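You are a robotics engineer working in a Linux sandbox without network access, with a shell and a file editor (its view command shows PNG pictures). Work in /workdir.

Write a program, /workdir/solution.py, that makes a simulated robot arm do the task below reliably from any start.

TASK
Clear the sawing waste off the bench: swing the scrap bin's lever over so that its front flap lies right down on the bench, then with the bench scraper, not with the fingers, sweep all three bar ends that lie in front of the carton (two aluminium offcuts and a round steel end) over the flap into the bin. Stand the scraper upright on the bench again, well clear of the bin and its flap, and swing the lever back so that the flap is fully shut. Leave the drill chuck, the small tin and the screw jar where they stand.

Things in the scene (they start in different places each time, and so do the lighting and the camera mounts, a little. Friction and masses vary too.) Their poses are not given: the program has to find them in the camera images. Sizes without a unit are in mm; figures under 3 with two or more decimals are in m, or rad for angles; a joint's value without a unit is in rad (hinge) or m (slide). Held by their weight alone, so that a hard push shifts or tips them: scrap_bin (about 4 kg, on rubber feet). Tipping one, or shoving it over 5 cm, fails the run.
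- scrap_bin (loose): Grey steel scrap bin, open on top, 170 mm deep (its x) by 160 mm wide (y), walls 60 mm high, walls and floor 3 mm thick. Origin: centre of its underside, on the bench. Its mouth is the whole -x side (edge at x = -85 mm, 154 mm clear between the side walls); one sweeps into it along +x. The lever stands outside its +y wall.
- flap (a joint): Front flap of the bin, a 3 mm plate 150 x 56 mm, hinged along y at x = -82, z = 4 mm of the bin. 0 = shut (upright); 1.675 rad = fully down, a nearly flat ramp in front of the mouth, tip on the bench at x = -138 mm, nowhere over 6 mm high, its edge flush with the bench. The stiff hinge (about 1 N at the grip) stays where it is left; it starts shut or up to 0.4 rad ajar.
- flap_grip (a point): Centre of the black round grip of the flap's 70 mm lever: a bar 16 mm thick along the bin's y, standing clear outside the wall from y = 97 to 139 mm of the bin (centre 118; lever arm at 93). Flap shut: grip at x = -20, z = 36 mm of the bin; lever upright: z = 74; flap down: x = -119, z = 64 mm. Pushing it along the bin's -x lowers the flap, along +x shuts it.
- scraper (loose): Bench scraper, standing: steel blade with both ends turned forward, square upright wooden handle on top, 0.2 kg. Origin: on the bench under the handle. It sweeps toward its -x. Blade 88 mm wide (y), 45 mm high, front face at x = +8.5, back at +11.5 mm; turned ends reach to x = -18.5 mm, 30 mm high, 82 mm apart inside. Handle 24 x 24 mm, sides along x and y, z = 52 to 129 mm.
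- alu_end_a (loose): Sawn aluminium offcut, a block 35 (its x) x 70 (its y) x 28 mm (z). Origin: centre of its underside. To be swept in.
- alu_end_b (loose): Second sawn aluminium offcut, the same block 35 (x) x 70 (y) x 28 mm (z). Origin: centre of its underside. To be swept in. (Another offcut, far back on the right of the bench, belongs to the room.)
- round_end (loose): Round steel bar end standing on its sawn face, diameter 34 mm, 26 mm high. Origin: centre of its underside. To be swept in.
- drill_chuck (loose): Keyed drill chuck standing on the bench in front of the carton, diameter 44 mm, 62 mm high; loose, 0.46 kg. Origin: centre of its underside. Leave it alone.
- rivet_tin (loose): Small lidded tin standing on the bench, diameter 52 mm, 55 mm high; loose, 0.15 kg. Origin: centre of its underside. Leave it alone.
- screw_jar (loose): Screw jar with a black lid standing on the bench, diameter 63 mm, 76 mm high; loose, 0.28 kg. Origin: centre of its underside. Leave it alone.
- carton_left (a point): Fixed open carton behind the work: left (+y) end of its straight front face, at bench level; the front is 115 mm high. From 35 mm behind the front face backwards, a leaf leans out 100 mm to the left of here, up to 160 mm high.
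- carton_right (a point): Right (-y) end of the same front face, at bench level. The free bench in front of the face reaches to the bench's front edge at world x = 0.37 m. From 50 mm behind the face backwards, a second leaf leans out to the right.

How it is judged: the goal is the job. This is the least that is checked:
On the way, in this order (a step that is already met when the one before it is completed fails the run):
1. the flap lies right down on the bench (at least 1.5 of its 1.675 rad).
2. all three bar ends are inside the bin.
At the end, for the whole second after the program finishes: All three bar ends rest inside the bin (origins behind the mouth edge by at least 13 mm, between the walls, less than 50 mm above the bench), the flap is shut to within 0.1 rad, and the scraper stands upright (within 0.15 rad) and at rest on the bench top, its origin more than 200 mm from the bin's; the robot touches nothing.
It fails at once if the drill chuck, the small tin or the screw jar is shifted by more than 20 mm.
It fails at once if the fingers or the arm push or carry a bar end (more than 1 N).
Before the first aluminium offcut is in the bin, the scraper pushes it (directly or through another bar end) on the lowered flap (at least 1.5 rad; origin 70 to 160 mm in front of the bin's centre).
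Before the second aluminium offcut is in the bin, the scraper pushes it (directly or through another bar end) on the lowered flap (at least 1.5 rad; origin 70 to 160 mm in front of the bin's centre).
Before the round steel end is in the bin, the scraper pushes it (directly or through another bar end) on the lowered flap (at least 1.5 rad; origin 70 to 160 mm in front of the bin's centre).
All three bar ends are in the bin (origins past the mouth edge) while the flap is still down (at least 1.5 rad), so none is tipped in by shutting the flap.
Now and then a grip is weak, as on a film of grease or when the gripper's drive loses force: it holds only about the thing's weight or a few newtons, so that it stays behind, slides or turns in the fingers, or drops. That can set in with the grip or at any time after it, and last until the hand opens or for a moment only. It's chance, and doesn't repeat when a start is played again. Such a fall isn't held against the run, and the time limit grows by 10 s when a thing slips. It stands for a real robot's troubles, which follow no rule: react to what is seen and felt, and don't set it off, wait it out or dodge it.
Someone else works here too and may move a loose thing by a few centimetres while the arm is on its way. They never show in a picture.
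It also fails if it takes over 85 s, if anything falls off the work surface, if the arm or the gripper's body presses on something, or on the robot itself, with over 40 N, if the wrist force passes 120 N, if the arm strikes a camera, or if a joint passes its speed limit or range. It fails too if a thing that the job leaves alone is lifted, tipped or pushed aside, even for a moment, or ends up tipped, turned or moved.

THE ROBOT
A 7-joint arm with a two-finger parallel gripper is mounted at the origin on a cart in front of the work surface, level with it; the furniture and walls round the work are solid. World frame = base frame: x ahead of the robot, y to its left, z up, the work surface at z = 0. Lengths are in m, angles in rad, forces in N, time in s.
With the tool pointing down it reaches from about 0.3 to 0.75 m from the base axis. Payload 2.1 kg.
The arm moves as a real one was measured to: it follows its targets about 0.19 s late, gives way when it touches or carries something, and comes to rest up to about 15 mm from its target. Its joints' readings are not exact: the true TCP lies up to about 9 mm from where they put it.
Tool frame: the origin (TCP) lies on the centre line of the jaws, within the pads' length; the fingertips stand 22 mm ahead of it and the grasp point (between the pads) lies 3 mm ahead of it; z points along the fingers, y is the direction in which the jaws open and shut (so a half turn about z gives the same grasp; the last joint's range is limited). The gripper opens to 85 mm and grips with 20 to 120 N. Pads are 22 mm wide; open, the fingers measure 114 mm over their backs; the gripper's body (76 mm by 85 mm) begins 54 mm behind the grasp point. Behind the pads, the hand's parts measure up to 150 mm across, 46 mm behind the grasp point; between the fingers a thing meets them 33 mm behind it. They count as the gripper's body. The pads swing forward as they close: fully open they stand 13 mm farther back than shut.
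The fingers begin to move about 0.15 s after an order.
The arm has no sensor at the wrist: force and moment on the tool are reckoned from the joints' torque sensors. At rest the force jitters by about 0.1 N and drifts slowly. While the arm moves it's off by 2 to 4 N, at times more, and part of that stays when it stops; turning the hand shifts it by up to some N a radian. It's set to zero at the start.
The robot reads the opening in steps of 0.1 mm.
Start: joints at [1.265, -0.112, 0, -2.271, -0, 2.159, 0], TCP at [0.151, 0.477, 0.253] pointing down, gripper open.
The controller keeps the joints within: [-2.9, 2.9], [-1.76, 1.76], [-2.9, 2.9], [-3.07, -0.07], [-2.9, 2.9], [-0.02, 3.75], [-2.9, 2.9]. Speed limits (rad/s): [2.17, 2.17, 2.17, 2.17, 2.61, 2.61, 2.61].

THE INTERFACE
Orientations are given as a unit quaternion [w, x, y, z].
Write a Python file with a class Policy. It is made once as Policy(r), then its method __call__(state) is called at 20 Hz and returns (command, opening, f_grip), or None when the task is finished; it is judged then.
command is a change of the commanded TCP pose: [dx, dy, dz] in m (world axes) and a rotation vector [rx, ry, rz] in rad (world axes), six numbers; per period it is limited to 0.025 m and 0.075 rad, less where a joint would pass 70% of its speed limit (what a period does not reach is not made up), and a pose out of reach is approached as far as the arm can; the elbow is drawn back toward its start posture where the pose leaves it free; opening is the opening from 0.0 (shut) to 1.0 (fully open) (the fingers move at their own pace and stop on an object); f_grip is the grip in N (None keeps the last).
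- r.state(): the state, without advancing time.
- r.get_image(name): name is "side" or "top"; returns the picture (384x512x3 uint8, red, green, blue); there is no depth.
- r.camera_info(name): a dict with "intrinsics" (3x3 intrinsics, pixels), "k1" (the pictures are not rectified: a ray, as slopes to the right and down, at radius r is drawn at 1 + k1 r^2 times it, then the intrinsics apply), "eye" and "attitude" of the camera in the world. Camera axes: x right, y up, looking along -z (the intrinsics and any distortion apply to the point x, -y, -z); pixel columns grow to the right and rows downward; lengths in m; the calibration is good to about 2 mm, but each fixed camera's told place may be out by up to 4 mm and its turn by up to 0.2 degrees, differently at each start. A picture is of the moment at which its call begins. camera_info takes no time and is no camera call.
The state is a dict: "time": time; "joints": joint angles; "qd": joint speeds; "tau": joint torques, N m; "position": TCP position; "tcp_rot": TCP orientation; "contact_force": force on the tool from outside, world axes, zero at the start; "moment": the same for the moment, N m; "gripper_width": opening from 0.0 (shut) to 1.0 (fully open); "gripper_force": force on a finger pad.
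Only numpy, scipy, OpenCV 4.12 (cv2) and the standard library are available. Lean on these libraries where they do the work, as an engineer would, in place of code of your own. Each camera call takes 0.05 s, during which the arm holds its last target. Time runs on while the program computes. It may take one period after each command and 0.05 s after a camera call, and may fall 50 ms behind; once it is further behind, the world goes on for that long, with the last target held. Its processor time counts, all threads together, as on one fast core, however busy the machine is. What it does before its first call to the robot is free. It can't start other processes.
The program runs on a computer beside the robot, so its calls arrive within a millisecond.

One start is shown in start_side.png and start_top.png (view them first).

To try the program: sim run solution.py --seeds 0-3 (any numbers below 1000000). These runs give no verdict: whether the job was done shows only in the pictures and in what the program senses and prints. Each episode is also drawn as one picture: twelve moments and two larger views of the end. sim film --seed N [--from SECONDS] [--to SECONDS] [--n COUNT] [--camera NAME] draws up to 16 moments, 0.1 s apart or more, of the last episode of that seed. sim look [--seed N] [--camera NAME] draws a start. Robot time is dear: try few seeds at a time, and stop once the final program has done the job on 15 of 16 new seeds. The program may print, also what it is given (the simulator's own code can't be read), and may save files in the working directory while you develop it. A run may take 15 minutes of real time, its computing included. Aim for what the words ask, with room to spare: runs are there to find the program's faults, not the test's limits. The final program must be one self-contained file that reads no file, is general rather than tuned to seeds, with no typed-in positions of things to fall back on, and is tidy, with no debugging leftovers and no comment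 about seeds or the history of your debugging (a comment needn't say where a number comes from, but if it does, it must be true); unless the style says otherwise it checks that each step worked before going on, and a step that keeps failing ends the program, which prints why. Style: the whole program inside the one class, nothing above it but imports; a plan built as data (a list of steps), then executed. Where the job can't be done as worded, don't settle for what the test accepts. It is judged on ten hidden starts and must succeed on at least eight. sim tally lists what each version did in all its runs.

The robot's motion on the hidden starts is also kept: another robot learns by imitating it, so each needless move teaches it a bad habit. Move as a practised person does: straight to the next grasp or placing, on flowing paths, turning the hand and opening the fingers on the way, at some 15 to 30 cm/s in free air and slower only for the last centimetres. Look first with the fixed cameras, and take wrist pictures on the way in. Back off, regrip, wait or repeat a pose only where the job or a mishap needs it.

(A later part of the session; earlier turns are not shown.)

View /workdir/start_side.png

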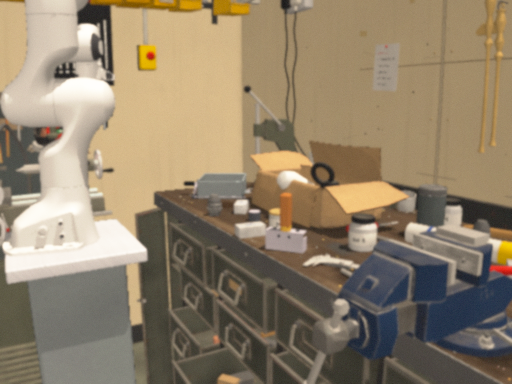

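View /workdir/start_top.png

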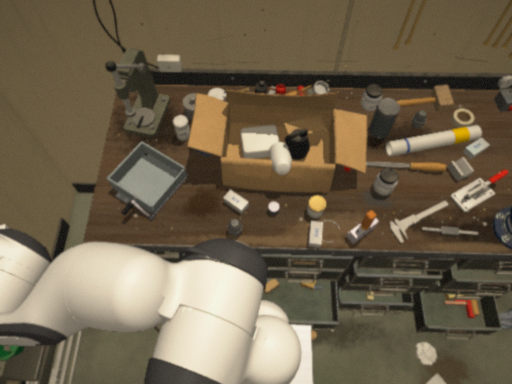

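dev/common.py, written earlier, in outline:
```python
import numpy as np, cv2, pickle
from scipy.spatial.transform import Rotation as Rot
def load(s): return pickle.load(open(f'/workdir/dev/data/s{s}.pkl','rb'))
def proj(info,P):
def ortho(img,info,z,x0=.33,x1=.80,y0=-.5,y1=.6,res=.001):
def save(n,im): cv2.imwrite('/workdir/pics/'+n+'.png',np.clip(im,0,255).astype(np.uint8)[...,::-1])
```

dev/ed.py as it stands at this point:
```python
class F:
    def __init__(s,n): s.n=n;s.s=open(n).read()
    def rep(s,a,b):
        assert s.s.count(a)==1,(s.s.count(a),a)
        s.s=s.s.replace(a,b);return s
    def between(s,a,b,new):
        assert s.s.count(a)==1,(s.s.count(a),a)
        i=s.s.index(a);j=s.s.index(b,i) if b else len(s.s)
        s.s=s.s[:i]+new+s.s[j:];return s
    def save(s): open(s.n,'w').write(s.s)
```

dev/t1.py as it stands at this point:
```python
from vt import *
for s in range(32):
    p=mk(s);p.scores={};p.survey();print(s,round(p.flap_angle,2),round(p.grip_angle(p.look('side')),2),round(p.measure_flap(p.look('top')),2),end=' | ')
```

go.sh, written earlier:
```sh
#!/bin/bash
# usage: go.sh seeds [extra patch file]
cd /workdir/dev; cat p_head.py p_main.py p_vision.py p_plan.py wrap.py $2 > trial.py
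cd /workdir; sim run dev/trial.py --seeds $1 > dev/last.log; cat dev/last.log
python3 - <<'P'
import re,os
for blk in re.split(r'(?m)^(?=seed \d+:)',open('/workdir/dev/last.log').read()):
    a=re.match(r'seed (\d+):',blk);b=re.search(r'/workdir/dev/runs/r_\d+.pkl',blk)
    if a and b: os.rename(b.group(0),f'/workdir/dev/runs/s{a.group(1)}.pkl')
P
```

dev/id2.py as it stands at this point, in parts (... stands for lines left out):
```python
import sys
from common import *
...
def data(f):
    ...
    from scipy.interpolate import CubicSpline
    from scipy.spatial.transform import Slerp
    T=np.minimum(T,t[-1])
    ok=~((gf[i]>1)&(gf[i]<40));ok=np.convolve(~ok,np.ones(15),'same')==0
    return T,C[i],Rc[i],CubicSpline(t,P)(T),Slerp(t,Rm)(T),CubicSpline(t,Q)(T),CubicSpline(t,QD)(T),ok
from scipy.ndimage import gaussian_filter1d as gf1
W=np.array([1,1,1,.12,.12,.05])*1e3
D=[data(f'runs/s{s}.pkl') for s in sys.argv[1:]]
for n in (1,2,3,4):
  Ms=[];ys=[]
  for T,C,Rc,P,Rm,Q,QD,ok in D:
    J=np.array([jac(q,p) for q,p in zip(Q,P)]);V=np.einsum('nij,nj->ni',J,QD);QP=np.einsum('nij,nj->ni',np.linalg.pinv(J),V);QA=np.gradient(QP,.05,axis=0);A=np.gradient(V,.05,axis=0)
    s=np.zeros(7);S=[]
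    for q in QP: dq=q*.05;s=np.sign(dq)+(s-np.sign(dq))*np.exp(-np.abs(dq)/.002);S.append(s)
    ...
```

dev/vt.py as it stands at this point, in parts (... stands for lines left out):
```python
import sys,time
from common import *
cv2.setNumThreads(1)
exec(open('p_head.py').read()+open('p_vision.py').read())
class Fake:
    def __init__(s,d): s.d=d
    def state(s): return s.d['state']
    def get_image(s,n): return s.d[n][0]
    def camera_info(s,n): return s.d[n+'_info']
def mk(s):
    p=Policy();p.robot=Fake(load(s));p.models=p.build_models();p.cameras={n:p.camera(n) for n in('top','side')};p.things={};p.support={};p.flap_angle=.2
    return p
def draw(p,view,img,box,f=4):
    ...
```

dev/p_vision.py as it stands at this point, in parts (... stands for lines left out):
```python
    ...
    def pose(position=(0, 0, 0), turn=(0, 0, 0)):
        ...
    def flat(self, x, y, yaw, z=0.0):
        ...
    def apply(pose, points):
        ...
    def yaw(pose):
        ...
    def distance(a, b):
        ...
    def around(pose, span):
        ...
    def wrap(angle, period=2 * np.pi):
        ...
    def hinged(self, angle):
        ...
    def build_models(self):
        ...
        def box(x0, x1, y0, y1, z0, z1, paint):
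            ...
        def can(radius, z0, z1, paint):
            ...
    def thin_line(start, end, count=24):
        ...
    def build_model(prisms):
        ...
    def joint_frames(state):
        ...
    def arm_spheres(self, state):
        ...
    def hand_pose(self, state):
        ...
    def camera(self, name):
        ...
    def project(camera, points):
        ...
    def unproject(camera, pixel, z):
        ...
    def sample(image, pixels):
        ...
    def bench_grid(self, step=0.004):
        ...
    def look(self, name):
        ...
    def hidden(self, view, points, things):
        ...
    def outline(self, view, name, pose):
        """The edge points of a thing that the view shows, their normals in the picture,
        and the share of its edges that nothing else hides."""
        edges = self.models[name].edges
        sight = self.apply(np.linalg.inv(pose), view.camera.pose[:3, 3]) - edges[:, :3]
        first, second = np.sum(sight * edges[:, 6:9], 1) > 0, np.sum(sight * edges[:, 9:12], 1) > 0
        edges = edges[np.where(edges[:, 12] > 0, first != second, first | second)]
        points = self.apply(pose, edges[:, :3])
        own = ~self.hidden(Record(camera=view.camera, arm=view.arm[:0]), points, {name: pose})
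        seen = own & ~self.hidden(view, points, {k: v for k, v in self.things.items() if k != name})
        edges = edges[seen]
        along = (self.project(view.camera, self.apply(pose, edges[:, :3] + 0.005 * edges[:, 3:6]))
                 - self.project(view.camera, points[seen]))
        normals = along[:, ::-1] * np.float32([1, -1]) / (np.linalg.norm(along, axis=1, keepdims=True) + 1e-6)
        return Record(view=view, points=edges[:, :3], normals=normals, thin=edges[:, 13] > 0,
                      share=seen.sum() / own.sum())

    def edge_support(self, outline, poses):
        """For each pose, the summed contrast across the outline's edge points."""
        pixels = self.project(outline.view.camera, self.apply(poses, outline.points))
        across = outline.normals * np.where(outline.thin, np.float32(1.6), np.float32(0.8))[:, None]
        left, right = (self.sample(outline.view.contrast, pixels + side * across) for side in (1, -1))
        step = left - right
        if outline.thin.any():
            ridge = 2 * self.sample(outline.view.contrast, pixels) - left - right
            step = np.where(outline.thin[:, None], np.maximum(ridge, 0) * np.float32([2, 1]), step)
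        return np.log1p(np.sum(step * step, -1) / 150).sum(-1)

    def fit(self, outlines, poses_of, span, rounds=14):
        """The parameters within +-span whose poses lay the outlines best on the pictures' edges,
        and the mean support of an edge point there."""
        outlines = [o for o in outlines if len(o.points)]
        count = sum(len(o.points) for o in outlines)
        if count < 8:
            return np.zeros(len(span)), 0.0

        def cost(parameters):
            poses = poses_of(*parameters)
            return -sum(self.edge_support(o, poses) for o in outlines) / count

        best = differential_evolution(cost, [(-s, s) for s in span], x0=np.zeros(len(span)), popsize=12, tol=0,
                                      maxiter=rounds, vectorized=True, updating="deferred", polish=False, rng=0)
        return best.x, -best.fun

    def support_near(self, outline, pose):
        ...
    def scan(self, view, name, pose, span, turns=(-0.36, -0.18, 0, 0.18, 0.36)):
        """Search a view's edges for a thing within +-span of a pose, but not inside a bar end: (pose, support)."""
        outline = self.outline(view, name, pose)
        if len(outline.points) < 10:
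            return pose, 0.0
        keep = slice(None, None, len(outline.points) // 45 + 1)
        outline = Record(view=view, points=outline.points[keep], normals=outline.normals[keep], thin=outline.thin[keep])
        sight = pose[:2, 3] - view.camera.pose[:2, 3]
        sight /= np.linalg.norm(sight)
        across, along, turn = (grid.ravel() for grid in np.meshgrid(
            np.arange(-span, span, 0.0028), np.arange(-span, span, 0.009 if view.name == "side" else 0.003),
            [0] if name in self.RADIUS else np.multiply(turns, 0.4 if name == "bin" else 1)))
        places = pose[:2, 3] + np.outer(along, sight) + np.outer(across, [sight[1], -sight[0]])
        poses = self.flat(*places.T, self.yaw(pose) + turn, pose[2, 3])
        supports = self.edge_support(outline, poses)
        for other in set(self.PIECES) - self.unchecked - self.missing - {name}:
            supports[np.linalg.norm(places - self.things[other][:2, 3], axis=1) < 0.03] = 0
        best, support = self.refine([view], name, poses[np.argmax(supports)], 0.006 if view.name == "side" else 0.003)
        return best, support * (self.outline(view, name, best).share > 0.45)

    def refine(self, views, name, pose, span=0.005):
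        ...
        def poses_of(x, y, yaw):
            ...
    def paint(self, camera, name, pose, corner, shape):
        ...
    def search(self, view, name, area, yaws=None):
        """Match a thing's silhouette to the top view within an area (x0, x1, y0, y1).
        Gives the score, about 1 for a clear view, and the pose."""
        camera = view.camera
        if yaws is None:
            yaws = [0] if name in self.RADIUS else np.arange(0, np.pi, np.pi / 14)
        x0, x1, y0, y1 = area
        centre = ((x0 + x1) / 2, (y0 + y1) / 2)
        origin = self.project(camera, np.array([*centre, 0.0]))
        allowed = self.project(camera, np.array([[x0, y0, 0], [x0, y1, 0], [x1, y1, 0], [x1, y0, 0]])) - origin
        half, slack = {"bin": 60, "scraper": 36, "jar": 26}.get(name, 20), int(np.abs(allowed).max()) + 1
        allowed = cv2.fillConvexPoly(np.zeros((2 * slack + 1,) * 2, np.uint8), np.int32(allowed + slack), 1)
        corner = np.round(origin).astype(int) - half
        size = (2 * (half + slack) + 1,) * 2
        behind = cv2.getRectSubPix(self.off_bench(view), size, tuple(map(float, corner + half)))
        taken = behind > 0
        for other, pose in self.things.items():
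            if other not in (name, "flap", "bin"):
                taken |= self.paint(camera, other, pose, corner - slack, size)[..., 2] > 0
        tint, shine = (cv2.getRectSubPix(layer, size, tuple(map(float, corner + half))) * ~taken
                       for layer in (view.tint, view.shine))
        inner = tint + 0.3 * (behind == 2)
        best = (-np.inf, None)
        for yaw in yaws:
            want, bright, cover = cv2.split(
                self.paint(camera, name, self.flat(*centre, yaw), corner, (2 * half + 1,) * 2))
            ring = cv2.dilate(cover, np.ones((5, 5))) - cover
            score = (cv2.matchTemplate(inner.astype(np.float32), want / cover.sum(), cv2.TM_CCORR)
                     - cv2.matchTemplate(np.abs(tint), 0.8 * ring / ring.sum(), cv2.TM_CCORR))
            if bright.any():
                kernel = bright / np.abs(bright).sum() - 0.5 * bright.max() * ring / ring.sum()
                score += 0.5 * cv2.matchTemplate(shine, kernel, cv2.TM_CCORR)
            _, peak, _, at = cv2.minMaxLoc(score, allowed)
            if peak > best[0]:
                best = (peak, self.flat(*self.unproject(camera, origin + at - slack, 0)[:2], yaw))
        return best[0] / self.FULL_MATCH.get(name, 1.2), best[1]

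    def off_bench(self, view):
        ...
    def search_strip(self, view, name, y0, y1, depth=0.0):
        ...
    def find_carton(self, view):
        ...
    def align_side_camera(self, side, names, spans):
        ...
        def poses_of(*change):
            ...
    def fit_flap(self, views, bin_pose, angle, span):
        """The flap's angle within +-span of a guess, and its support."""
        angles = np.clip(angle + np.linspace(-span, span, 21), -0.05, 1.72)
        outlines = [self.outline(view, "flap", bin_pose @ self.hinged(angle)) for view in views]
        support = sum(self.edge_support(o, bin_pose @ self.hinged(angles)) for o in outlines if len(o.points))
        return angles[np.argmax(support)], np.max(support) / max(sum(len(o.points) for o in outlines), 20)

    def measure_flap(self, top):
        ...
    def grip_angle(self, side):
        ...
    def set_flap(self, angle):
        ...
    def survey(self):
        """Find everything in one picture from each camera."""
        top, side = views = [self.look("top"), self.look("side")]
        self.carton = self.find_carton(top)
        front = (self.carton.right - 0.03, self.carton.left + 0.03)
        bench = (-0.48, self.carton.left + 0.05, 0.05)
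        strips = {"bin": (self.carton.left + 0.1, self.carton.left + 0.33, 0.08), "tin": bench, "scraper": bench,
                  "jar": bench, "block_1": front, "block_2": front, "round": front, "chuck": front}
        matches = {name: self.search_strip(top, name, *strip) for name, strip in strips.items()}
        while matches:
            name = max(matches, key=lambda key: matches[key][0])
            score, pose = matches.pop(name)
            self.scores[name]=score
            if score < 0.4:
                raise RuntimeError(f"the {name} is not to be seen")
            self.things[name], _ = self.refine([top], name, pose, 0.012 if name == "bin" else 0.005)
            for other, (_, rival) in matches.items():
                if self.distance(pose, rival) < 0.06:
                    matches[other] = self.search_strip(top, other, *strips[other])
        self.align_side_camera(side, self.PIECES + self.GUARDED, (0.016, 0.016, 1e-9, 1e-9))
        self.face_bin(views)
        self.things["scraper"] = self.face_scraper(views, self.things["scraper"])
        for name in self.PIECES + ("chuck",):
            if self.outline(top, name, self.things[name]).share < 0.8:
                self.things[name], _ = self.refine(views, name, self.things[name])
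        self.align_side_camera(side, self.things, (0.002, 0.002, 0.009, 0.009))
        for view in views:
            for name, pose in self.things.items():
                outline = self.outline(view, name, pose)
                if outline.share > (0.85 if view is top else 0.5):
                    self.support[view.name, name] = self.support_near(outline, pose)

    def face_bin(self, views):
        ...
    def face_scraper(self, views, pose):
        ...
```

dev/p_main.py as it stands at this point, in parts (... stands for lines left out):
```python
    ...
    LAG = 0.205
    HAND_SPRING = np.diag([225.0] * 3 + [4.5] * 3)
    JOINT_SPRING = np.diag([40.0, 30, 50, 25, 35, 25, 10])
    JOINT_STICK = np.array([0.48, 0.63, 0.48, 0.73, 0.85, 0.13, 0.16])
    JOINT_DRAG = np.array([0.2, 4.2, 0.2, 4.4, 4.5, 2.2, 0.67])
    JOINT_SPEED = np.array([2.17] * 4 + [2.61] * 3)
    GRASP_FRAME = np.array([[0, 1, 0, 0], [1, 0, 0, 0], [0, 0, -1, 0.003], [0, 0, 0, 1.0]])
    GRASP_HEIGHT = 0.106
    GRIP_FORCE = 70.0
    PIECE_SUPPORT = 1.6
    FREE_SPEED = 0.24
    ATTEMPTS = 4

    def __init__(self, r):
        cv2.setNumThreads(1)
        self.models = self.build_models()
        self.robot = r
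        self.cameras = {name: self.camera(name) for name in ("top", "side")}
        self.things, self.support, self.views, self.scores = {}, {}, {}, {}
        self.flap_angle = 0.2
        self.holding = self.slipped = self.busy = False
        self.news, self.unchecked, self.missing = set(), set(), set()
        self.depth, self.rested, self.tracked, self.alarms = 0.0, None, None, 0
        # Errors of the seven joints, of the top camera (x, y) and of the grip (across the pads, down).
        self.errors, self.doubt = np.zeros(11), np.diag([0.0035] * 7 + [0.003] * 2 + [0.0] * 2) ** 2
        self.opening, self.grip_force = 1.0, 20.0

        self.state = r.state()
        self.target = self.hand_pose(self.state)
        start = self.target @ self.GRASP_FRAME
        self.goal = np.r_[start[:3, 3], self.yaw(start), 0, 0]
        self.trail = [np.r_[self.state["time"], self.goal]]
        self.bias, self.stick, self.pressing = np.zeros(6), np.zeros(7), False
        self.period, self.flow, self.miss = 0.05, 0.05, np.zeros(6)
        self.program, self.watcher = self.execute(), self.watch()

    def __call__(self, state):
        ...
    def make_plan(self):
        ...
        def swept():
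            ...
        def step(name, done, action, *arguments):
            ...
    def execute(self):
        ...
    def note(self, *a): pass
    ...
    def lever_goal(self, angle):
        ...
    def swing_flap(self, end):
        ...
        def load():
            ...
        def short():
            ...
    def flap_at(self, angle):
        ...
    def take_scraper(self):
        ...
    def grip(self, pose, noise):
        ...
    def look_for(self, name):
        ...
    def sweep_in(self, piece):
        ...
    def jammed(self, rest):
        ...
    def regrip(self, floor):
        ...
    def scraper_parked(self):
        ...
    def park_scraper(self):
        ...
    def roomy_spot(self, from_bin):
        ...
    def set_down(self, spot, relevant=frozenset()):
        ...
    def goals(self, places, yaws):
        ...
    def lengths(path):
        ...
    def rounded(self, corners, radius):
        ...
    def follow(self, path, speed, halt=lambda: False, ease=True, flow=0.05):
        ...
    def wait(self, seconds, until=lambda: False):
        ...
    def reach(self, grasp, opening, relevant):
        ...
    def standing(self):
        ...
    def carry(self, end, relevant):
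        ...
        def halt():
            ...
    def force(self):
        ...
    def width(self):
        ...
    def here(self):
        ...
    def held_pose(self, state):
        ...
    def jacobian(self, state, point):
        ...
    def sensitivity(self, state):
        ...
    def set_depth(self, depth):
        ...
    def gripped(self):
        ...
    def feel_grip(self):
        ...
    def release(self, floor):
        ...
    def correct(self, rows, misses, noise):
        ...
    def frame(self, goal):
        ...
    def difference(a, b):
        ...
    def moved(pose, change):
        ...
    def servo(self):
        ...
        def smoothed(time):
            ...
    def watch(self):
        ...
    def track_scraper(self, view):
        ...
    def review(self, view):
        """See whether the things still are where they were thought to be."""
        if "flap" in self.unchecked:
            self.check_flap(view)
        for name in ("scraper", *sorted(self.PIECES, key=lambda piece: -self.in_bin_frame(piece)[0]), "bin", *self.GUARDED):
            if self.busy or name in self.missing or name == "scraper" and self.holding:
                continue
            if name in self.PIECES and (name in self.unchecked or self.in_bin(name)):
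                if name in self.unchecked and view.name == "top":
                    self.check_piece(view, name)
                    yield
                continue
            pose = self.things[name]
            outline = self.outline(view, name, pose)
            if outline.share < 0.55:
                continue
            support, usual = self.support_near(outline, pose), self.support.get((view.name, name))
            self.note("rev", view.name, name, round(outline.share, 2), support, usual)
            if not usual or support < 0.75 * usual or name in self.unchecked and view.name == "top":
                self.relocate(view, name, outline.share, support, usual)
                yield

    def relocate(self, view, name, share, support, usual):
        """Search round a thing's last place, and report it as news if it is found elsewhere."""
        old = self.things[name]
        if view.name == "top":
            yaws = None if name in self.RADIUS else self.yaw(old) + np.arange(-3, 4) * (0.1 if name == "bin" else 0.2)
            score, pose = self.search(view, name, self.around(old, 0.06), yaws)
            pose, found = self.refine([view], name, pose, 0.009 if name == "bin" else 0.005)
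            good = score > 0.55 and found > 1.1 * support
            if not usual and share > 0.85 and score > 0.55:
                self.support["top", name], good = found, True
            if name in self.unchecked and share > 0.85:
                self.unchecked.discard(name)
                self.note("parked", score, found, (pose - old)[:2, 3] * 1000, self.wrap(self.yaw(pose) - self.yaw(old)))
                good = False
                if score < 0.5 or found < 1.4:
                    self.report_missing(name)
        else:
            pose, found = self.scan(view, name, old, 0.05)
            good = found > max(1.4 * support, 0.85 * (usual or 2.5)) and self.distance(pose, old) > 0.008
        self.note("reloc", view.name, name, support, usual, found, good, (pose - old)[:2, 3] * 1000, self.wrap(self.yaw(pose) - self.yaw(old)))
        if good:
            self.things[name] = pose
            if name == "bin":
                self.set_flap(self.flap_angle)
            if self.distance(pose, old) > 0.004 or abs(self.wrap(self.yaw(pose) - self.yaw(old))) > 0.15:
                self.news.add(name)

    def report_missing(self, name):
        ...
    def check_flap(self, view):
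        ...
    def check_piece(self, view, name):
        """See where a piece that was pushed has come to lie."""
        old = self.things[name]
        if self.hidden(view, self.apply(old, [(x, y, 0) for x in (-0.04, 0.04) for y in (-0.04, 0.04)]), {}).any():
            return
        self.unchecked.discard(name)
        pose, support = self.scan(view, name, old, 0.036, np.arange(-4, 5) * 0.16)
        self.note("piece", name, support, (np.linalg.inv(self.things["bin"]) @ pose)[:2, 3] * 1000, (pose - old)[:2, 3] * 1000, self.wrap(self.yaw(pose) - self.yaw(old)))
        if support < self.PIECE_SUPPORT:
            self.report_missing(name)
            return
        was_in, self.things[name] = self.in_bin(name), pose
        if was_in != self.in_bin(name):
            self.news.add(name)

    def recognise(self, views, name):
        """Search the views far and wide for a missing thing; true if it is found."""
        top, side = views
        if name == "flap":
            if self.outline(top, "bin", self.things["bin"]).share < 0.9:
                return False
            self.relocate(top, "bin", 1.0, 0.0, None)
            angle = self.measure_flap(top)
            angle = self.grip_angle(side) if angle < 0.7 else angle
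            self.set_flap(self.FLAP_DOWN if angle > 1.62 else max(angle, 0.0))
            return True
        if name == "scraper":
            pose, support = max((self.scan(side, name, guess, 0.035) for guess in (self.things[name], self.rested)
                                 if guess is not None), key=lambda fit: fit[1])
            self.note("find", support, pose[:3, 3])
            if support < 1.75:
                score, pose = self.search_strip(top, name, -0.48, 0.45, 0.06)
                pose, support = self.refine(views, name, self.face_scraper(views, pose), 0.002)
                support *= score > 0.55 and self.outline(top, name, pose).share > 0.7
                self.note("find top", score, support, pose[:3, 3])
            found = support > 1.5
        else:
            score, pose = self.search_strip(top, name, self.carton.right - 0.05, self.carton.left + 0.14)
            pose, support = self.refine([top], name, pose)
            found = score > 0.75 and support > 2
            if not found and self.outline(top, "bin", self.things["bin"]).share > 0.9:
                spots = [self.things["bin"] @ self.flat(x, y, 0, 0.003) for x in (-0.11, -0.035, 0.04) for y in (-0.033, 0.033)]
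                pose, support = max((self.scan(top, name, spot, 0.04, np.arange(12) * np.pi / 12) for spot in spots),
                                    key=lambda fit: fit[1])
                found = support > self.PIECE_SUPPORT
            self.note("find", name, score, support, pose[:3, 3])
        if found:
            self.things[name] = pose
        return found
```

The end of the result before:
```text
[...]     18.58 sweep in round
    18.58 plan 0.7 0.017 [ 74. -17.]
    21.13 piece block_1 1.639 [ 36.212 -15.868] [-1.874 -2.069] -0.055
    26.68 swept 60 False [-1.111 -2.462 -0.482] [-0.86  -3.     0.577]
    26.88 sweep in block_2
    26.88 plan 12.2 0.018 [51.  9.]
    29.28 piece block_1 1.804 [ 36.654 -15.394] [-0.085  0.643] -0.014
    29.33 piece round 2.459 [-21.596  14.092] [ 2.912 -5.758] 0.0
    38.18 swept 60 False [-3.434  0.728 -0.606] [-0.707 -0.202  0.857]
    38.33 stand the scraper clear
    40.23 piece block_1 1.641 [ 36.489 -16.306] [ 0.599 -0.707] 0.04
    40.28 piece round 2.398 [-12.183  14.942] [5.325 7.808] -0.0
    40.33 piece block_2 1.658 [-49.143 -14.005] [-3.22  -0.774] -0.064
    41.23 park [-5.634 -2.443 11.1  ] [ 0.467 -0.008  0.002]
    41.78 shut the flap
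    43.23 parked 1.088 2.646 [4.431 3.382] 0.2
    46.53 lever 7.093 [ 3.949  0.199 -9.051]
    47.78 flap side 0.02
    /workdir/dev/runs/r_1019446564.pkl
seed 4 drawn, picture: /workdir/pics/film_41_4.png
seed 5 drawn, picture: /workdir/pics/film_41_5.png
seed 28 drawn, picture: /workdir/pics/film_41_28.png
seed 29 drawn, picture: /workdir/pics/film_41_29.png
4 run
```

```bash
cd /workdir/dev; cat > ends.py <<'E'
import sys
from common import *
rows=[]
for s in sys.argv[1:]:
    d=pickle.load(open(f'runs/s{s}.pkl','rb'));P=[p for p in d['pics'] if p[0]=='top']
    ts=[float(n.split()[0]) for n in d['notes'] if ' park ' in n] or [99]
    t2=[float(n.split()[0]) for n in d['notes'] if ' swept ' in n] or [99]
    a=min(P,key=lambda p:abs(p[1]['time']-ts[-1]));b=min(P,key=lambda p:abs(p[1]['time']-t2[min(1,len(t2)-1)]-3.3));S=[p for p in d['pics'] if p[0]=='side']
    r=[cv2.resize(x,None,fx=2.5,fy=2.5,interpolation=cv2.INTER_CUBIC) for x in (P[0][2][20:135,90:300],b[2][20:135,25:190],a[2][20:135,25:135],S[-1][2][45:160,100:330])]
    o=np.hstack(r);cv2.putText(o,s,(5,20),0,.7,(255,255,0),2);rows.append(o)
save('z1',np.vstack(rows))
E
python3 ends.py 4 5 28 29 8
```

View /workdir/pics/z1.png

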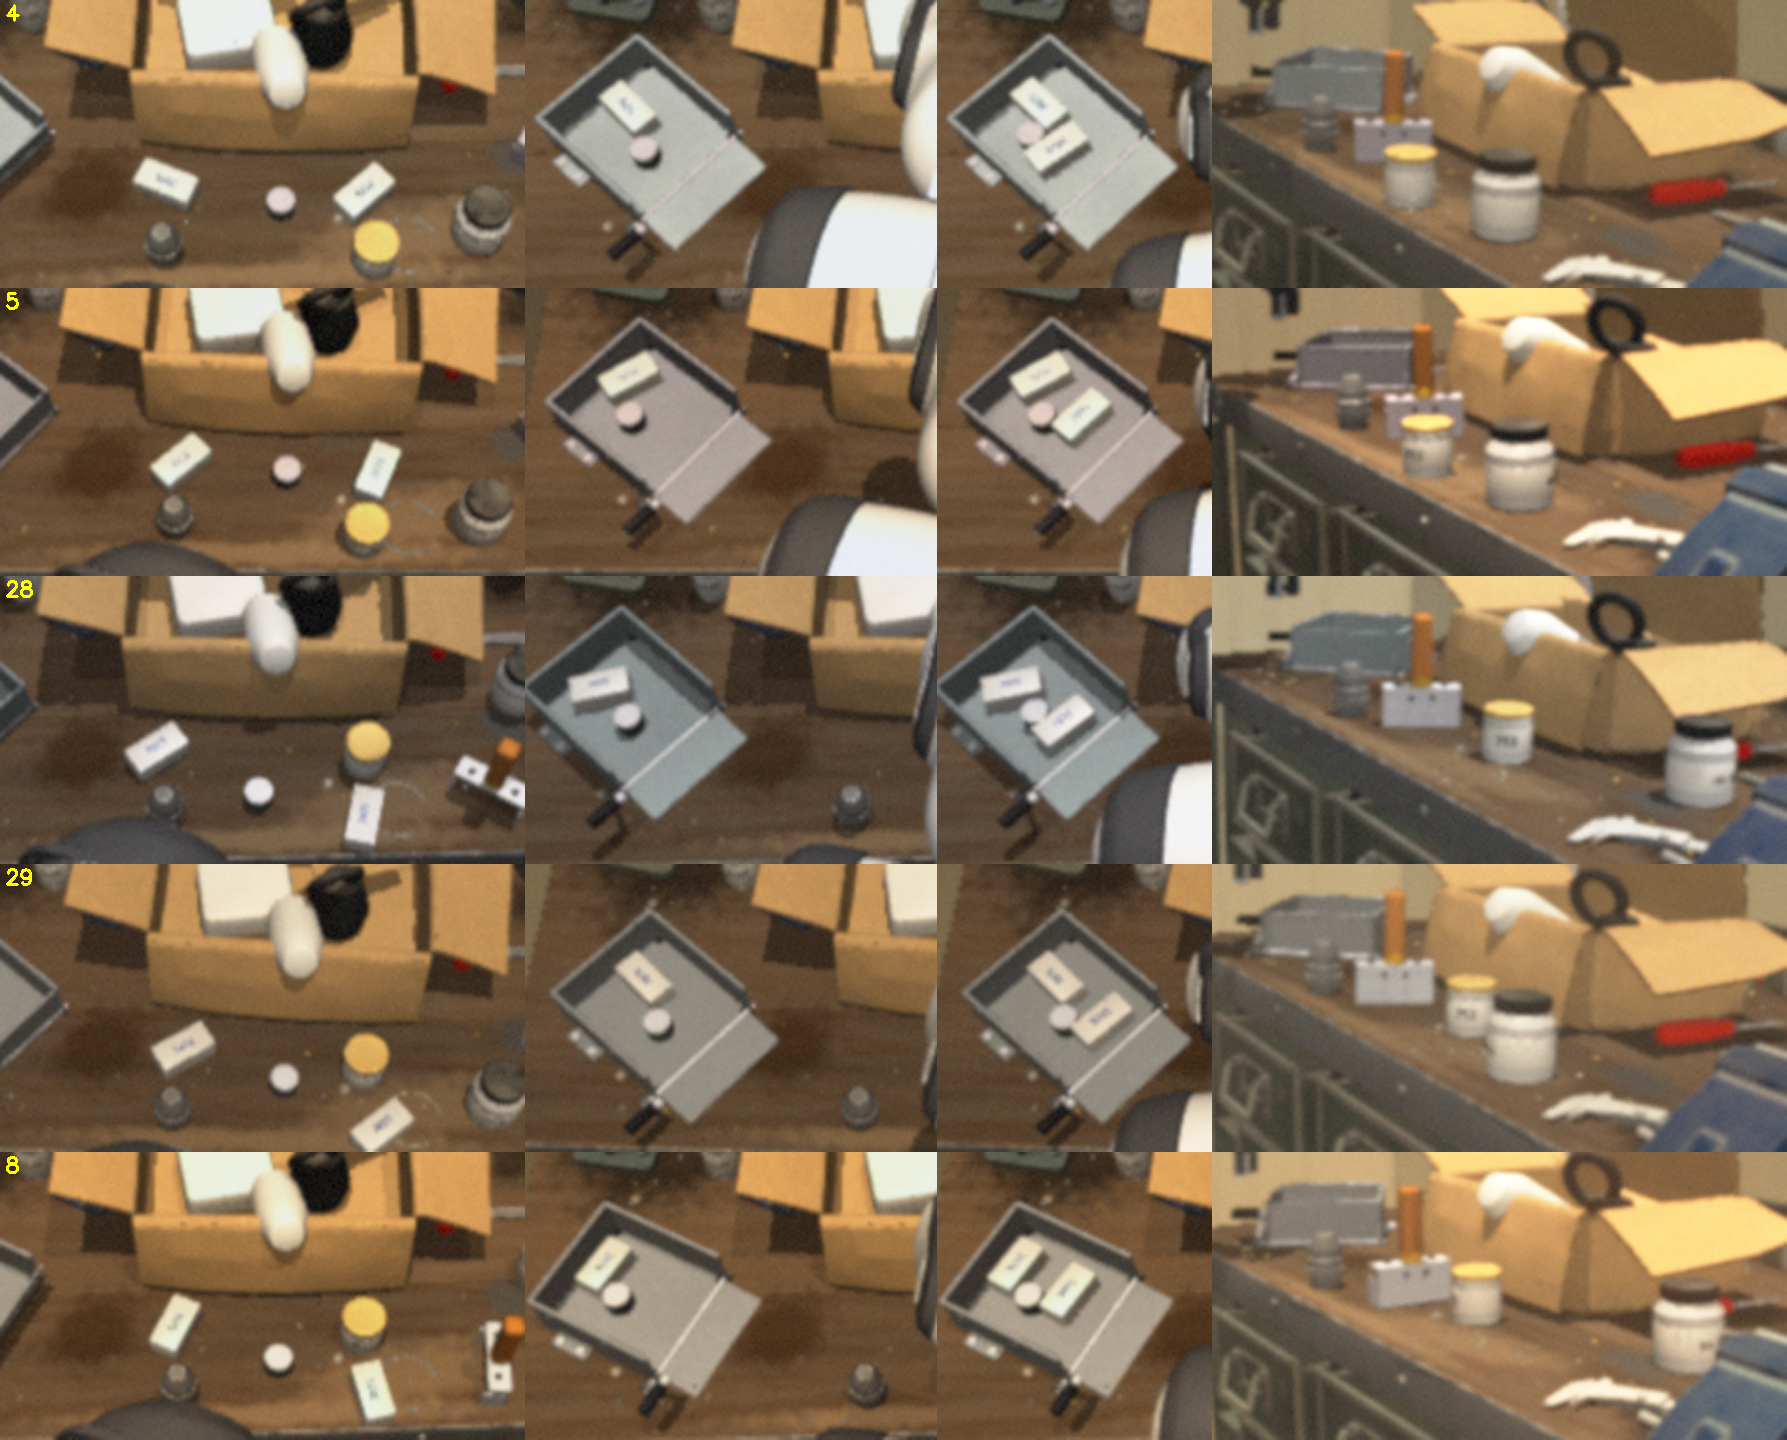

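```bash
cd /workdir/dev; python3 - <<'E'
from ed import F
f=F('p_vision.py')
f.rep('''            supports[np.linalg.norm(places - self.things[other][:2, 3], axis=1) < 0.03] = 0
''','''            reach = (0.012, 0.012) if other == "round" else (0.0175, 0.035)
            local = self.apply(np.linalg.inv(self.things[other]), poses[:, :3, 3])[:, :2]
            supports[np.linalg.norm(np.maximum(np.abs(local) - reach, 0), axis=1) < 0.012] = 0
''')
f.rep('''        outline = self.outline(view, name, pose)
        if len(outline.points) < 10:
            return pose, 0.0
        keep = slice(None, None, len(outline.points) // 45 + 1)
        outline = Record(view=view, points=outline.points[keep], normals=outline.normals[keep], thin=outline.thin[keep])
''','''        if len(self.outline(view, name, pose).points) < 10:
            return pose, 0.0
''')
f.between("        across, along, turn = (grid.ravel()","        for other in set(",'''        across, along = (grid.ravel() for grid in np.meshgrid(
            np.arange(-span, span, 0.003), np.arange(-span, span, 0.009 if view.name == "side" else 0.003)))
        places = pose[:2, 3] + np.outer(along, sight) + np.outer(across, [sight[1], -sight[0]])
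        poses, supports = [], []
        for turn in [0] if name in self.RADIUS else np.multiply(turns, 0.4 if name == "bin" else 1):
            outline = self.outline(view, name, pose @ self.flat(0, 0, turn))
            keep = slice(None, None, len(outline.points) // 40 + 1)
            outline = Record(view=view, **{part: getattr(outline, part)[keep] for part in ("points", "normals", "thin")})
            poses.append(self.flat(*places.T, self.yaw(pose) + turn, pose[2, 3]))
            supports.append(self.edge_support(outline, poses[-1]) / max(len(outline.points), 10))
        poses, supports = np.concatenate(poses), np.concatenate(supports)
''')
f.rep('''        """For each pose, the summed contrast across the outline's edge points."""
''','''        """For each pose, the summed contrast across the outline's edge points."""
        if not len(outline.points):
            return np.zeros(len(poses))
''').rep(" for o in outlines if len(o.points))\n        return angles"," for o in outlines)\n        return angles").rep("        outlines = [o for o in outlines if len(o.points)]\n","")
f.rep('''        seen = own & ~self.hidden(view, points, {k: v for k, v in self.things.items() if k != name})''','''        unsure = self.missing | self.unchecked & set(self.PIECES) | {name}
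        seen = own & ~self.hidden(view, points, {k: v for k, v in self.things.items() if k not in unsure})''')
f.rep('''            if other not in (name, "flap", "bin"):''','''            if other not in {name, "flap", "bin"} | self.missing:''')
f.save()
f=F('p_main.py')
f.rep("self.scan(view, name, old, 0.036, np.arange(-4, 5) * 0.16)","self.scan(view, name, old, 0.033, np.arange(-6, 6) * np.pi / 12)")
f.rep('''*sorted(self.PIECES, key=lambda piece: -self.in_bin_frame(piece)[0]), "bin"''','''*sorted(self.PIECES[:2], key=lambda block: -self.in_bin_frame(block)[0]), "round", "bin"''')
f.rep('''        self.unchecked.discard(name)
        pose, support''','''        if name == "round" and self.unchecked & set(self.PIECES[:2]):
            return
        self.unchecked.discard(name)
        pose, support''')
f.save()
F('vt.py').rep("p.support={};","p.support={};p.missing=set();p.unchecked=set();").save()
E
cat > replay.py <<'E'
import sys,time
from common import *
cv2.setNumThreads(1)
exec(''.join(open(f).read() for f in('p_head.py','p_main.py','p_vision.py','p_plan.py')))
class Fake:
    def __init__(s,d): s.d=d;s.cur=d['pics'][0]
    def state(s): return s.cur[1]
    def get_image(s,n):
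        im=np.full((384,512,3),100,np.uint8);im[110:290,70:450]=s.cur[2];return im
    def camera_info(s,n): return s.d['info'][n]
def mk(s):
    d=pickle.load(open(f'runs/s{s}.pkl','rb'));p=Policy(Fake(d));p.cameras['side'].pose=d['side'];p.carton=d['carton']
    for pic in d['pics'][:2]: view(p,pic)
    return p,d
def view(p,pic):
    p.robot.cur=pic;p.things=dict(pic[3]);return p.look(pic[0])
def near(d,cam,t): return min([q for q in d['pics'] if q[0]==cam],key=lambda q:abs(q[1]['time']-t))
def moved(p,d):
    out=''
    for n in p.GUARDED:
        r={}
        for cam in('top','side'):
            pics=[q for q in d['pics'] if q[0]==cam];got=[]
            for seq in(pics,pics[::-1]):
                for q in seq:
                    v=view(p,q);p.things=dict(d['pics'][2][3] if q[1]['time']<.2 else q[3])
                    if p.outline(v,n,p.things[n]).share>(.9 if cam=='top' else .6): got.append((p.refine([v],n,p.things[n],.004)[0],q[1]['time']));break
            if len(got)==2:
                dl=(got[1][0]-got[0][0])[:3,3]*1e3
                r[cam]='%.1f'%(np.hypot(*dl[:2]) if cam=='top' else abs(dl@d['side'][:3,0]))+'(%.0f-%.0f)'%(got[0][1],got[1][1])
        out+=f' {n} '+' '.join(r.values())
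    return out
if __name__=='__main__':
    for s in sys.argv[1:]:
        p,d=mk(s);print(s,moved(p,d))
E
cat > t1.py <<'E'
from replay import *
ims=[]
for s in (4,5,28,29,8):
    p,d=mk(s);t=[float(n.split()[0]) for n in d['notes'] if ' swept ' in n][-1]
    old=near(d,'side',t+.6)[3];q=near(d,'top',t+3);v=view(p,q)
    for n in p.PIECES: p.things[n]=old[n]
    p.unchecked=set(p.PIECES);p.note=lambda *a:print(s,*[np.round(x,2) if not isinstance(x,str) else x for x in a])
    t0=time.time()
    for n in sorted(p.PIECES[:2],key=lambda b:-p.in_bin_frame(b)[0])+['round']: p.check_piece(v,n)
    print(time.time()-t0)
    o=cv2.resize(q[2][20:135,25:135],None,fx=3,fy=3,interpolation=cv2.INTER_CUBIC)
    for n in p.PIECES:
        for x in p.project(v.camera,p.apply(p.things[n],p.outline(v,n,p.things[n]).points)): cv2.circle(o,tuple(np.int32((x-[95,130]+.5)*3)),1,(0,255,0),-1)
    ims.append(o)
    v=view(p,near(d,'top',10.5));print('empty',[round(p.scan(v,n,p.things['bin']@p.flat(x,y,0,.003),.033,np.arange(12)*np.pi/12)[1],2) for n in('block_1','round') for x,y in((.055,.016),(.055,-.016),(0,0),(-.045,.016),(-.045,-.016))])
save('z1',np.hstack(ims))
E
export OMP_NUM_THREADS=1; python3 t1.py | sed 's/np.float[0-9]*//g'; python3 replay.py 4 5 28 29 8
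```

View /workdir/pics/z1.png

```text
4 piece block_1 2.49 [ 40.62 -12.93] [7.54 3.21] 0.0
4 piece block_2 2.6 [-23.5  11.2] [-15.94  22.71] 1.39
4 piece round 0.0 [-24.07  14.66] [0. 0.] 0.0
4 missing round
0.07135891914367676
empty [(1.84), (1.53), (0.11), (1.04), (0.82), (0.8), (0.81), (0.38), (0.43), (0.84)]
5 piece block_1 3.05 [ 53.53 -20.01] [0.1  0.14] -0.01
5 piece block_2 2.8 [-28.49 -11.46] [-6.05 -0.2 ] -0.04
5 piece round 2.21 [12.16 20.6 ] [0.22 1.2 ] 0.0
0.08611869812011719
empty [(1.17), (1.0), (0.11), (0.86), (0.82), (0.86), (0.92), (0.15), (0.38), (0.69)]
28 piece block_1 2.2 [36.96  8.02] [1.03 0.44] 0.05
28 piece block_2 2.24 [-50.89  -4.37] [-11.4    4.96] -0.14
28 piece round 2.2 [-12.66  11.52] [8.19 7.08] 0.0
0.08141183853149414
empty [(1.88), (1.61), (0.07), (0.94), (0.62), (0.66), (0.66), (0.61), (0.5), (0.59)]
29 piece block_1 1.68 [ 36.47 -15.84] [ 0.23 -0.42] 0.03
29 piece block_2 1.66 [-48.6  -14.22] [-2.71 -0.49] -0.07
29 piece round 2.36 [-11.65  14.85] [5.74 8.15] -0.0
0.08564400672912598
empty [(0.0), (0.88), (0.11), (0.79), (0.76), (0.65), (0.65), (0.12), (0.63), (0.54)]
8 piece block_1 2.76 [ 51.41 -16.48] [0.27 0.79] -0.0
8 piece block_2 2.69 [-27.66 -14.32] [-3.02 -1.91] -0.07
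8 piece round 2.83 [13.29 12.91] [0.8  0.66] 0.0
0.07645869255065918
empty [(1.59), (1.3), (0.39), (1.13), (0.87), (1.27), (1.38), (0.24), (0.6), (0.56)]
4  chuck 0.3(0-12) 0.7(0-46) tin 0.1(0-46) 0.2(0-46) jar 0.4(0-46) 0.4(0-46)
5  chuck 2.0(0-12) 0.3(0-48) tin 0.6(0-48) 0.6(0-48) jar 0.3(0-48) 0.8(0-48)
28  chuck 1.3(3-48) 1.4(0-48) tin 0.3(0-48) 0.2(0-48) jar 0.2(0-48) 0.1(0-48)
29  chuck 1.2(0-30) 0.8(0-48) tin 0.1(0-48) 0.1(0-48) jar 0.3(0-48) 0.3(0-48)
8  chuck 0.0(29-29) 0.2(0-56) tin 0.1(0-55) 1.5(0-56) jar 0.4(0-55) 0.1(0-56)
```

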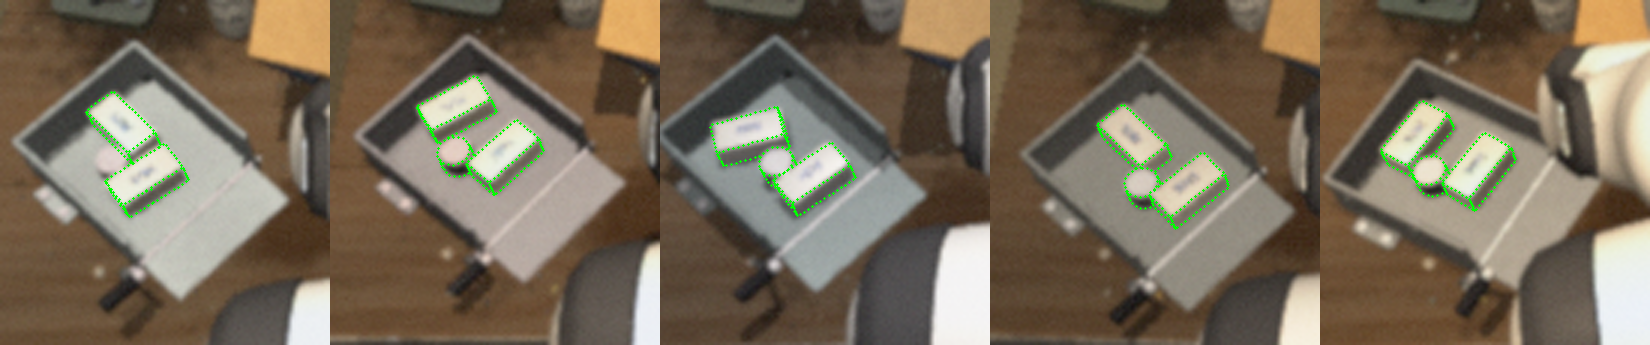

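```bash
cd /workdir/dev; python3 - <<'E'
from ed import F
f=F('p_vision.py')
f.rep('''        best, support = self.refine([view], name, poses[np.argmax(supports)]''','''        if name in self.PIECES:
            corners = self.apply(np.linalg.inv(self.things["bin"]) @ poses, self.models[name].solids[0].low)
            beyond = (corners[..., 0] > 0.086) | (corners[..., 0] > -0.08) & (np.abs(corners[..., 1]) > 0.081)
            supports[beyond.any(1)] = 0
        best, support = self.refine([view], name, poses[np.argmax(supports)]''')
f.rep("but not inside a bar end: (pose, support).","where there is room for it: (pose, support).")
f.save()
f=F('p_main.py')
f.between("        if support < self.PIECE_SUPPORT:\n","    def recognise",'''        if support > self.PIECE_SUPPORT:
            self.things[name] = pose
            if self.in_bin(name):
                self.delivered.add(name)
            else:
                self.news.add(name)
        elif name not in self.delivered:
            self.report_missing(name)

''')
f.rep("self.news, self.unchecked, self.missing = set(), set(), set()","self.news, self.unchecked, self.missing, self.delivered = set(), set(), set(), set()").rep("PIECE_SUPPORT = 1.6","PIECE_SUPPORT = 1.4").rep("ATTEMPTS = 4","ATTEMPTS = 6")
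f.save()
E
export OMP_NUM_THREADS=1; python3 t1.py | sed 's/np.float[0-9]*//g' | grep empty; ./go.sh 100-105 | grep -v -E "sweep in|the flap|scraper clear|pkl|drawn"
```

```text
empty [(1.42), (1.05), (0.11), (1.04), (0.9), (0.75), (0.71), (0.38), (0.43), (0.84)]
empty [(0.81), (0.92), (0.11), (0.86), (0.79), (0.81), (1.02), (0.15), (0.38), (0.69)]
empty [(0.83), (0.84), (0.07), (0.94), (0.65), (0.61), (0.9), (0.61), (0.5), (0.59)]
empty [(0.66), (0.69), (0.11), (0.79), (0.76), (0.21), (0.53), (0.12), (0.63), (0.54)]
empty [(0.84), (0.68), (0.39), (1.13), (0.87), (0.64), (0.79), (0.24), (0.6), (0.56)]
seed 100: ran (79.8 s, 0.95 s of it while the program computed)
  peaks (forces smoothed over 0.04 s; joint_speed as a share of its limit): {'wrist_N': 17.71, 'joint_speed': 0.36}
  printed:
    5.50 lever 7.117 [8.773 1.154 3.535]
    6.05 take the scraper
    7.65 flap top 1.69
    9.75 reloc side block_2 0.689 1.062 1.162 True [ -6.575 -34.677] 0.017
    10.70 closed 0.023 68.011 [-0.395 -0.611 -1.565]
    10.70 plan 0.2 0.017 [107.  22.]
    12.60 reloc top block_2 0.598 1.677 1.736 True [ 6.326 34.603] -0.006
    12.65 plan 0.2 0.017 [107.  22.]
    18.90 swept 56 True [-23.469 -21.507  -0.376] [-11.088  -5.734   2.163]
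    19.05 plan 2.1 0.018 [83. 14.]
    21.70 piece round 2.074 [ 15.879 -19.387] [-4.336 -5.065] 0.0
    29.15 swept 60 False [-0.316 -1.212 -0.317] [-1.143  0.659 -1.46 ]
    29.30 plan 34.0 0.018 [28. -5.]
    31.36 piece block_1 1.943 [-24.449  19.832] [-7.257 -2.015] -0.05
    31.41 piece round 2.014 [ 15.785 -19.786] [ 0.222 -0.345] 0.0
    36.76 slid 0.0 0.24
    38.26 closed 0.023 68.371 [ 4.381 -1.923 -4.793]
    49.81 slid 0.0 0.12
    50.16 slid 0.0 0.12
    51.31 closed 0.023 70.742 [-0.367 -0.501 -0.61 ]
    53.26 swept 60 False [-1.965 -2.289 -0.296] [-1.826  0.568 -2.232]
    53.61 reloc top jar 0.211 1.695 1.722 True [-15.801  39.161] -0.0
    54.86 slid 0.0 0.12
    55.26 piece block_1 1.911 [-24.671  19.865] [-0.178 -0.136] 0.003
    55.31 piece block_2 0.838 [-58.063  39.151] [-24.699   7.723] -0.074
    55.31 missing block_2
    56.56 park [-2.712  2.25   7.212] [0.479 0.138 0.   ]
    56.76 reloc side scraper 1.644 2.43 2.407 True [19.806 -6.315] 0.033
    56.81 take the scraper
    57.76 closed 0.023 68.534 [ 2.111 -0.843 -3.393]
    59.06 find block_2 0.709 1.715 [ 0.448 -0.447  0.   ]
    59.96 piece round 1.94 [ 15.28  -19.615] [-0.474 -0.245] -0.0
    61.66 find block_2 0.762 2.195 [0.611 0.357 0.003]
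    64.02 park [-1.074  3.428 15.087] [ 0.469 -0.388  0.001]
    65.72 parked 0.477 1.236 [-2.023 -8.338] 0.197
    65.72 missing scraper
    66.17 find 2.174 [ 0.467 -0.392  0.   ]
    68.42 closed 0.023 67.841 [-0.317  0.878 -0.618]
    69.52 park [-2.502  1.286  2.6  ] [ 0.469 -0.386 -0.   ]
    71.52 parked 0.79 1.598 [-0.683 -0.977] -0.01
    76.72 lever 6.723 [  7.482  -0.371 -12.324]
    78.27 flap side -0.01
seed 101: ran (54.27 s, 0.67 s of it while the program computed)
  peaks (forces smoothed over 0.04 s; joint_speed as a share of its limit): {'wrist_N': 11.75, 'joint_speed': 0.48}
  printed:
    5.88 lever 7.694 [ 2.512  0.277 -0.154]
    6.42 take the scraper
    8.32 flap top 1.72
    10.97 closed 0.023 68.428 [ 1.393  0.449 -1.523]
    10.97 plan 1.9 0.018 [17.  5.]
    19.88 slid 0.042 0.0
    20.18 swept 60 False [  1.558  -0.144 -42.384] [-2.252  1.455 -1.053]
    20.32 take the scraper
    20.48 slid 0.012 0.0
    23.43 park [-1.14  -1.056 -0.709] [ 0.49   0.465 -0.008]
    24.82 closed 0.023 68.1 [ 0.048 -1.835 -2.529]
    24.82 plan 0.1 0.017 [93. 18.]
    27.62 piece block_1 2.604 [54.391 14.881] [-0.219 -2.377] -0.057
    33.42 swept 60 False [-1.013 -2.551  0.169] [-1.44  -3.525  2.261]
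    33.58 plan 2.3 0.035 [103.  -2.]
    35.52 piece block_1 2.326 [54.716 14.788] [0.255 0.221] 0.005
    36.12 piece round 2.526 [14.921  4.581] [-21.157  12.561] 0.0
    43.23 swept 60 False [-1.846 -3.361 -0.067] [-0.997 -6.039  0.847]
    45.33 piece block_1 2.156 [54.827 14.624] [0.199 0.003] -0.001
    45.38 piece block_2 2.267 [-33.96  23.01] [-8.582 -0.31 ] 0.097
    45.42 piece round 2.135 [18.437  3.791] [2.586 2.509] -0.0
    46.27 park [-6.007 -0.589 16.042] [ 0.447 -0.009  0.001]
    51.48 lever 8.303 [ 1.437 -1.106 -6.303]
    52.42 parked 1.177 2.941 [1.325 0.811] 0.2
    52.73 flap side 0.0
seed 102: ran (49.23 s, 0.53 s of it while the program computed)
  peaks (forces smoothed over 0.04 s; joint_speed as a share of its limit): {'wrist_N': 10.16, 'joint_speed': 0.45}; upsets: ['alu_end_a was moved 26 mm at 6.0 s']
  printed:
    5.78 lever 7.106 [-4.332 -1.93  -3.703]
    6.33 take the scraper
    6.42 reloc side block_2 1.409 2.514 2.346 True [-22.111   8.314] -0.009
    7.92 flap top 1.72
    10.57 closed 0.023 68.546 [ 0.129 -0.762 -2.292]
    10.57 plan 0.9 0.018 [20.  2.]
    18.38 swept 60 False [ 0.958 -3.044 -0.218] [-2.09  -0.946 -0.362]
    18.57 plan 0.2 0.017 [114.  23.]
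    20.93 piece block_2 2.117 [50.722 17.562] [-4.851 -3.506] -0.075
    27.12 swept 60 False [-2.088 -2.494  0.32 ] [-1.432 -2.611  1.605]
    27.27 plan 6.9 0.018 [111. -19.]
    29.18 piece block_2 2.023 [53.336 16.678] [2.332 1.474] 0.038
    29.77 piece round 2.207 [ 13.031 -18.468] [-3.059 -1.343] 0.0
    37.33 swept 60 False [-0.459 -2.02  -0.306] [ 0.456  1.214 -1.042]
    39.92 piece block_2 2.059 [52.354 17.184] [-1.011 -0.444] 0.022
    39.98 piece block_1 1.681 [-27.092  17.08 ] [-2.471 -1.334] -0.019
    40.02 piece round 2.153 [ 14.62  -19.624] [1.898 0.507] -0.0
    40.52 park [-4.397  1.709  9.415] [ 0.447 -0.009  0.002]
    45.73 lever 7.775 [ 1.318 -0.499 -6.64 ]
    46.67 parked 1.108 2.518 [ 0.194 -0.772] -0.015
seed 103: ran (47.48 s, 0.58 s of it while the program computed)
  peaks (forces smoothed over 0.04 s; joint_speed as a share of its limit): {'wrist_N': 11.7, 'joint_speed': 0.44}; upsets: ['alu_end_a was moved 18 mm at 4.4 s']
  printed:
    5.82 lever 6.79 [-4.139 -0.256 -3.807]
    6.37 take the scraper
    6.77 reloc side block_2 1.716 2.888 2.455 True [  0.053 -18.212] -0.076
    8.27 flap top 1.705
    10.77 closed 0.023 67.916 [ 0.383  0.506 -1.73 ]
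    10.77 plan 1.1 0.018 [92.  3.]
    11.17 reloc top block_2 3.391 None 3.737 True [1.221 0.115] 0.082
    11.77 reloc top block_2 2.431 3.737 3.145 True [-0.235  1.562] 0.024
    18.12 swept 60 False [-0.559 -2.379 -0.471] [-0.855  0.501 -1.542]
    18.27 plan 0.5 0.017 [129.  40.]
    20.77 piece block_2 2.88 [52.941 17.372] [-2.886 -2.494] -0.021
    27.12 swept 60 False [-1.508 -2.854  0.021] [-3.106  1.015 -0.93 ]
    27.27 plan 0.2 0.018 [91.  1.]
    29.62 piece block_2 2.741 [53.756 17.227] [0.512 0.651] 0.031
    29.67 piece round 2.49 [ 14.026 -13.689] [-6.497  1.229] -0.0
    36.62 swept 60 False [-2.256 -2.941 -0.472] [-2.393 -1.439 -0.54 ]
    38.82 piece block_2 2.698 [53.69  17.395] [-0.179  0.021] 0.004
    38.87 piece block_1 2.526 [-27.849  18.571] [-3.845 -1.744] 0.0
    38.92 piece round 2.302 [ 14.221 -13.946] [0.319 0.051] 0.0
    39.77 park [-3.062 -1.182  9.711] [ 0.448 -0.019  0.003]
    41.82 parked 1.136 2.7 [4.183 0.576] 0.128
    45.02 lever 7.633 [ 1.485 -1.287 -8.066]
    45.97 flap side 0.01
seed 104: ran (49.27 s, 0.67 s of it while the program computed)
  peaks (forces smoothed over 0.04 s; joint_speed as a share of its limit): {'wrist_N': 11.35, 'joint_speed': 0.41}
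  printed:
    2.92 reloc top chuck 1.63 None 1.636 True [ 0.119 -0.226] -0.0
    5.67 lever 7.128 [8.029 0.527 2.787]
    6.22 take the scraper
    8.12 flap top 1.705
    10.92 closed 0.023 68.433 [ 1.25   0.065 -1.495]
    10.92 plan 2.4 0.018 [90. 14.]
    18.92 swept 60 False [-0.556 -2.733 -0.468] [-1.053  1.011 -1.589]
    19.07 plan 1.2 0.017 [ 73. -16.]
    21.57 piece block_2 2.066 [54.042 -9.979] [-6.107  2.236] -0.049
    27.62 swept 60 False [-0.316 -1.084 -0.255] [-0.998 -1.084 -1.1  ]
    27.77 plan 3.3 0.035 [75.  0.]
    30.32 piece block_2 2.078 [ 54.289 -12.745] [ 2.211 -1.679] -0.026
    30.37 piece round 1.984 [13.591 18.156] [-0.258 -3.023] 0.0
    37.47 swept 60 False [ 1.169 -3.239 -0.414] [-2.417  1.33  -0.544]
    39.52 piece block_2 2.045 [ 54.295 -12.849] [ 0.081 -0.066] 0.003
    40.12 piece block_1 1.57 [-31.435 -13.121] [-3.768  0.138] -0.12
    40.17 piece round 1.909 [13.43  17.169] [ 0.621 -0.783] 0.0
    40.72 park [-1.903  1.62   7.096] [ 0.467 -0.028  0.003]
    43.72 parked 1.031 2.374 [-0.735  0.031] 0.009
    46.22 lever 8.907 [ 4.289 -0.794 -8.806]
    47.77 flap side 0.01
seed 105: ran (49.21 s, 0.51 s of it while the program computed)
  peaks (forces smoothed over 0.04 s; joint_speed as a share of its limit): {'wrist_N': 10.22, 'joint_speed': 0.39}; upsets: ['alu_end_a was moved 29 mm at 7.3 s']
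  printed:
    5.81 lever 7.099 [-4.586 -1.21  -3.902]
    6.36 take the scraper
    8.26 flap top 1.72
    10.06 reloc top block_1 0.402 3.426 3.38 True [22.421 18.927] -0.004
    10.96 closed 0.023 68.554 [ 1.003 -0.342 -1.448]
    10.96 plan 12.2 0.018 [59. -6.]
    20.86 swept 60 False [-0.635 -3.291 -0.099] [ 0.792 -1.943  0.022]
    21.01 plan 0.1 0.017 [81. -8.]
    23.66 piece block_1 3.069 [ 54.73  -16.994] [-0.206 -2.02 ] -0.078
    29.11 swept 60 False [-0.195 -1.352 -0.479] [-2.448 -0.956 -1.18 ]
    29.26 plan 2.5 0.018 [83. 15.]
    31.81 piece block_1 2.899 [ 55.471 -16.812] [0.277 0.711] -0.042
    31.86 piece round 2.597 [14.397 13.692] [ 4.235 -4.942] -0.0
    38.26 swept 60 False [-1.632 -3.075 -0.332] [-1.706 -3.187 -0.982]
    40.31 piece block_1 2.911 [ 55.581 -16.715] [-0.016  0.145] 0.008
    40.91 piece block_2 2.735 [-27.039 -12.277] [-4.506  0.067] -0.051
    40.96 piece round 2.331 [15.101 13.755] [0.353 0.612] -0.0
    41.51 park [-2.123  0.229  6.182] [ 0.477 -0.008  0.004]
    46.81 lever 7.585 [ 1.145 -1.132 -6.376]
    47.76 flap side -0.01
6 run
```

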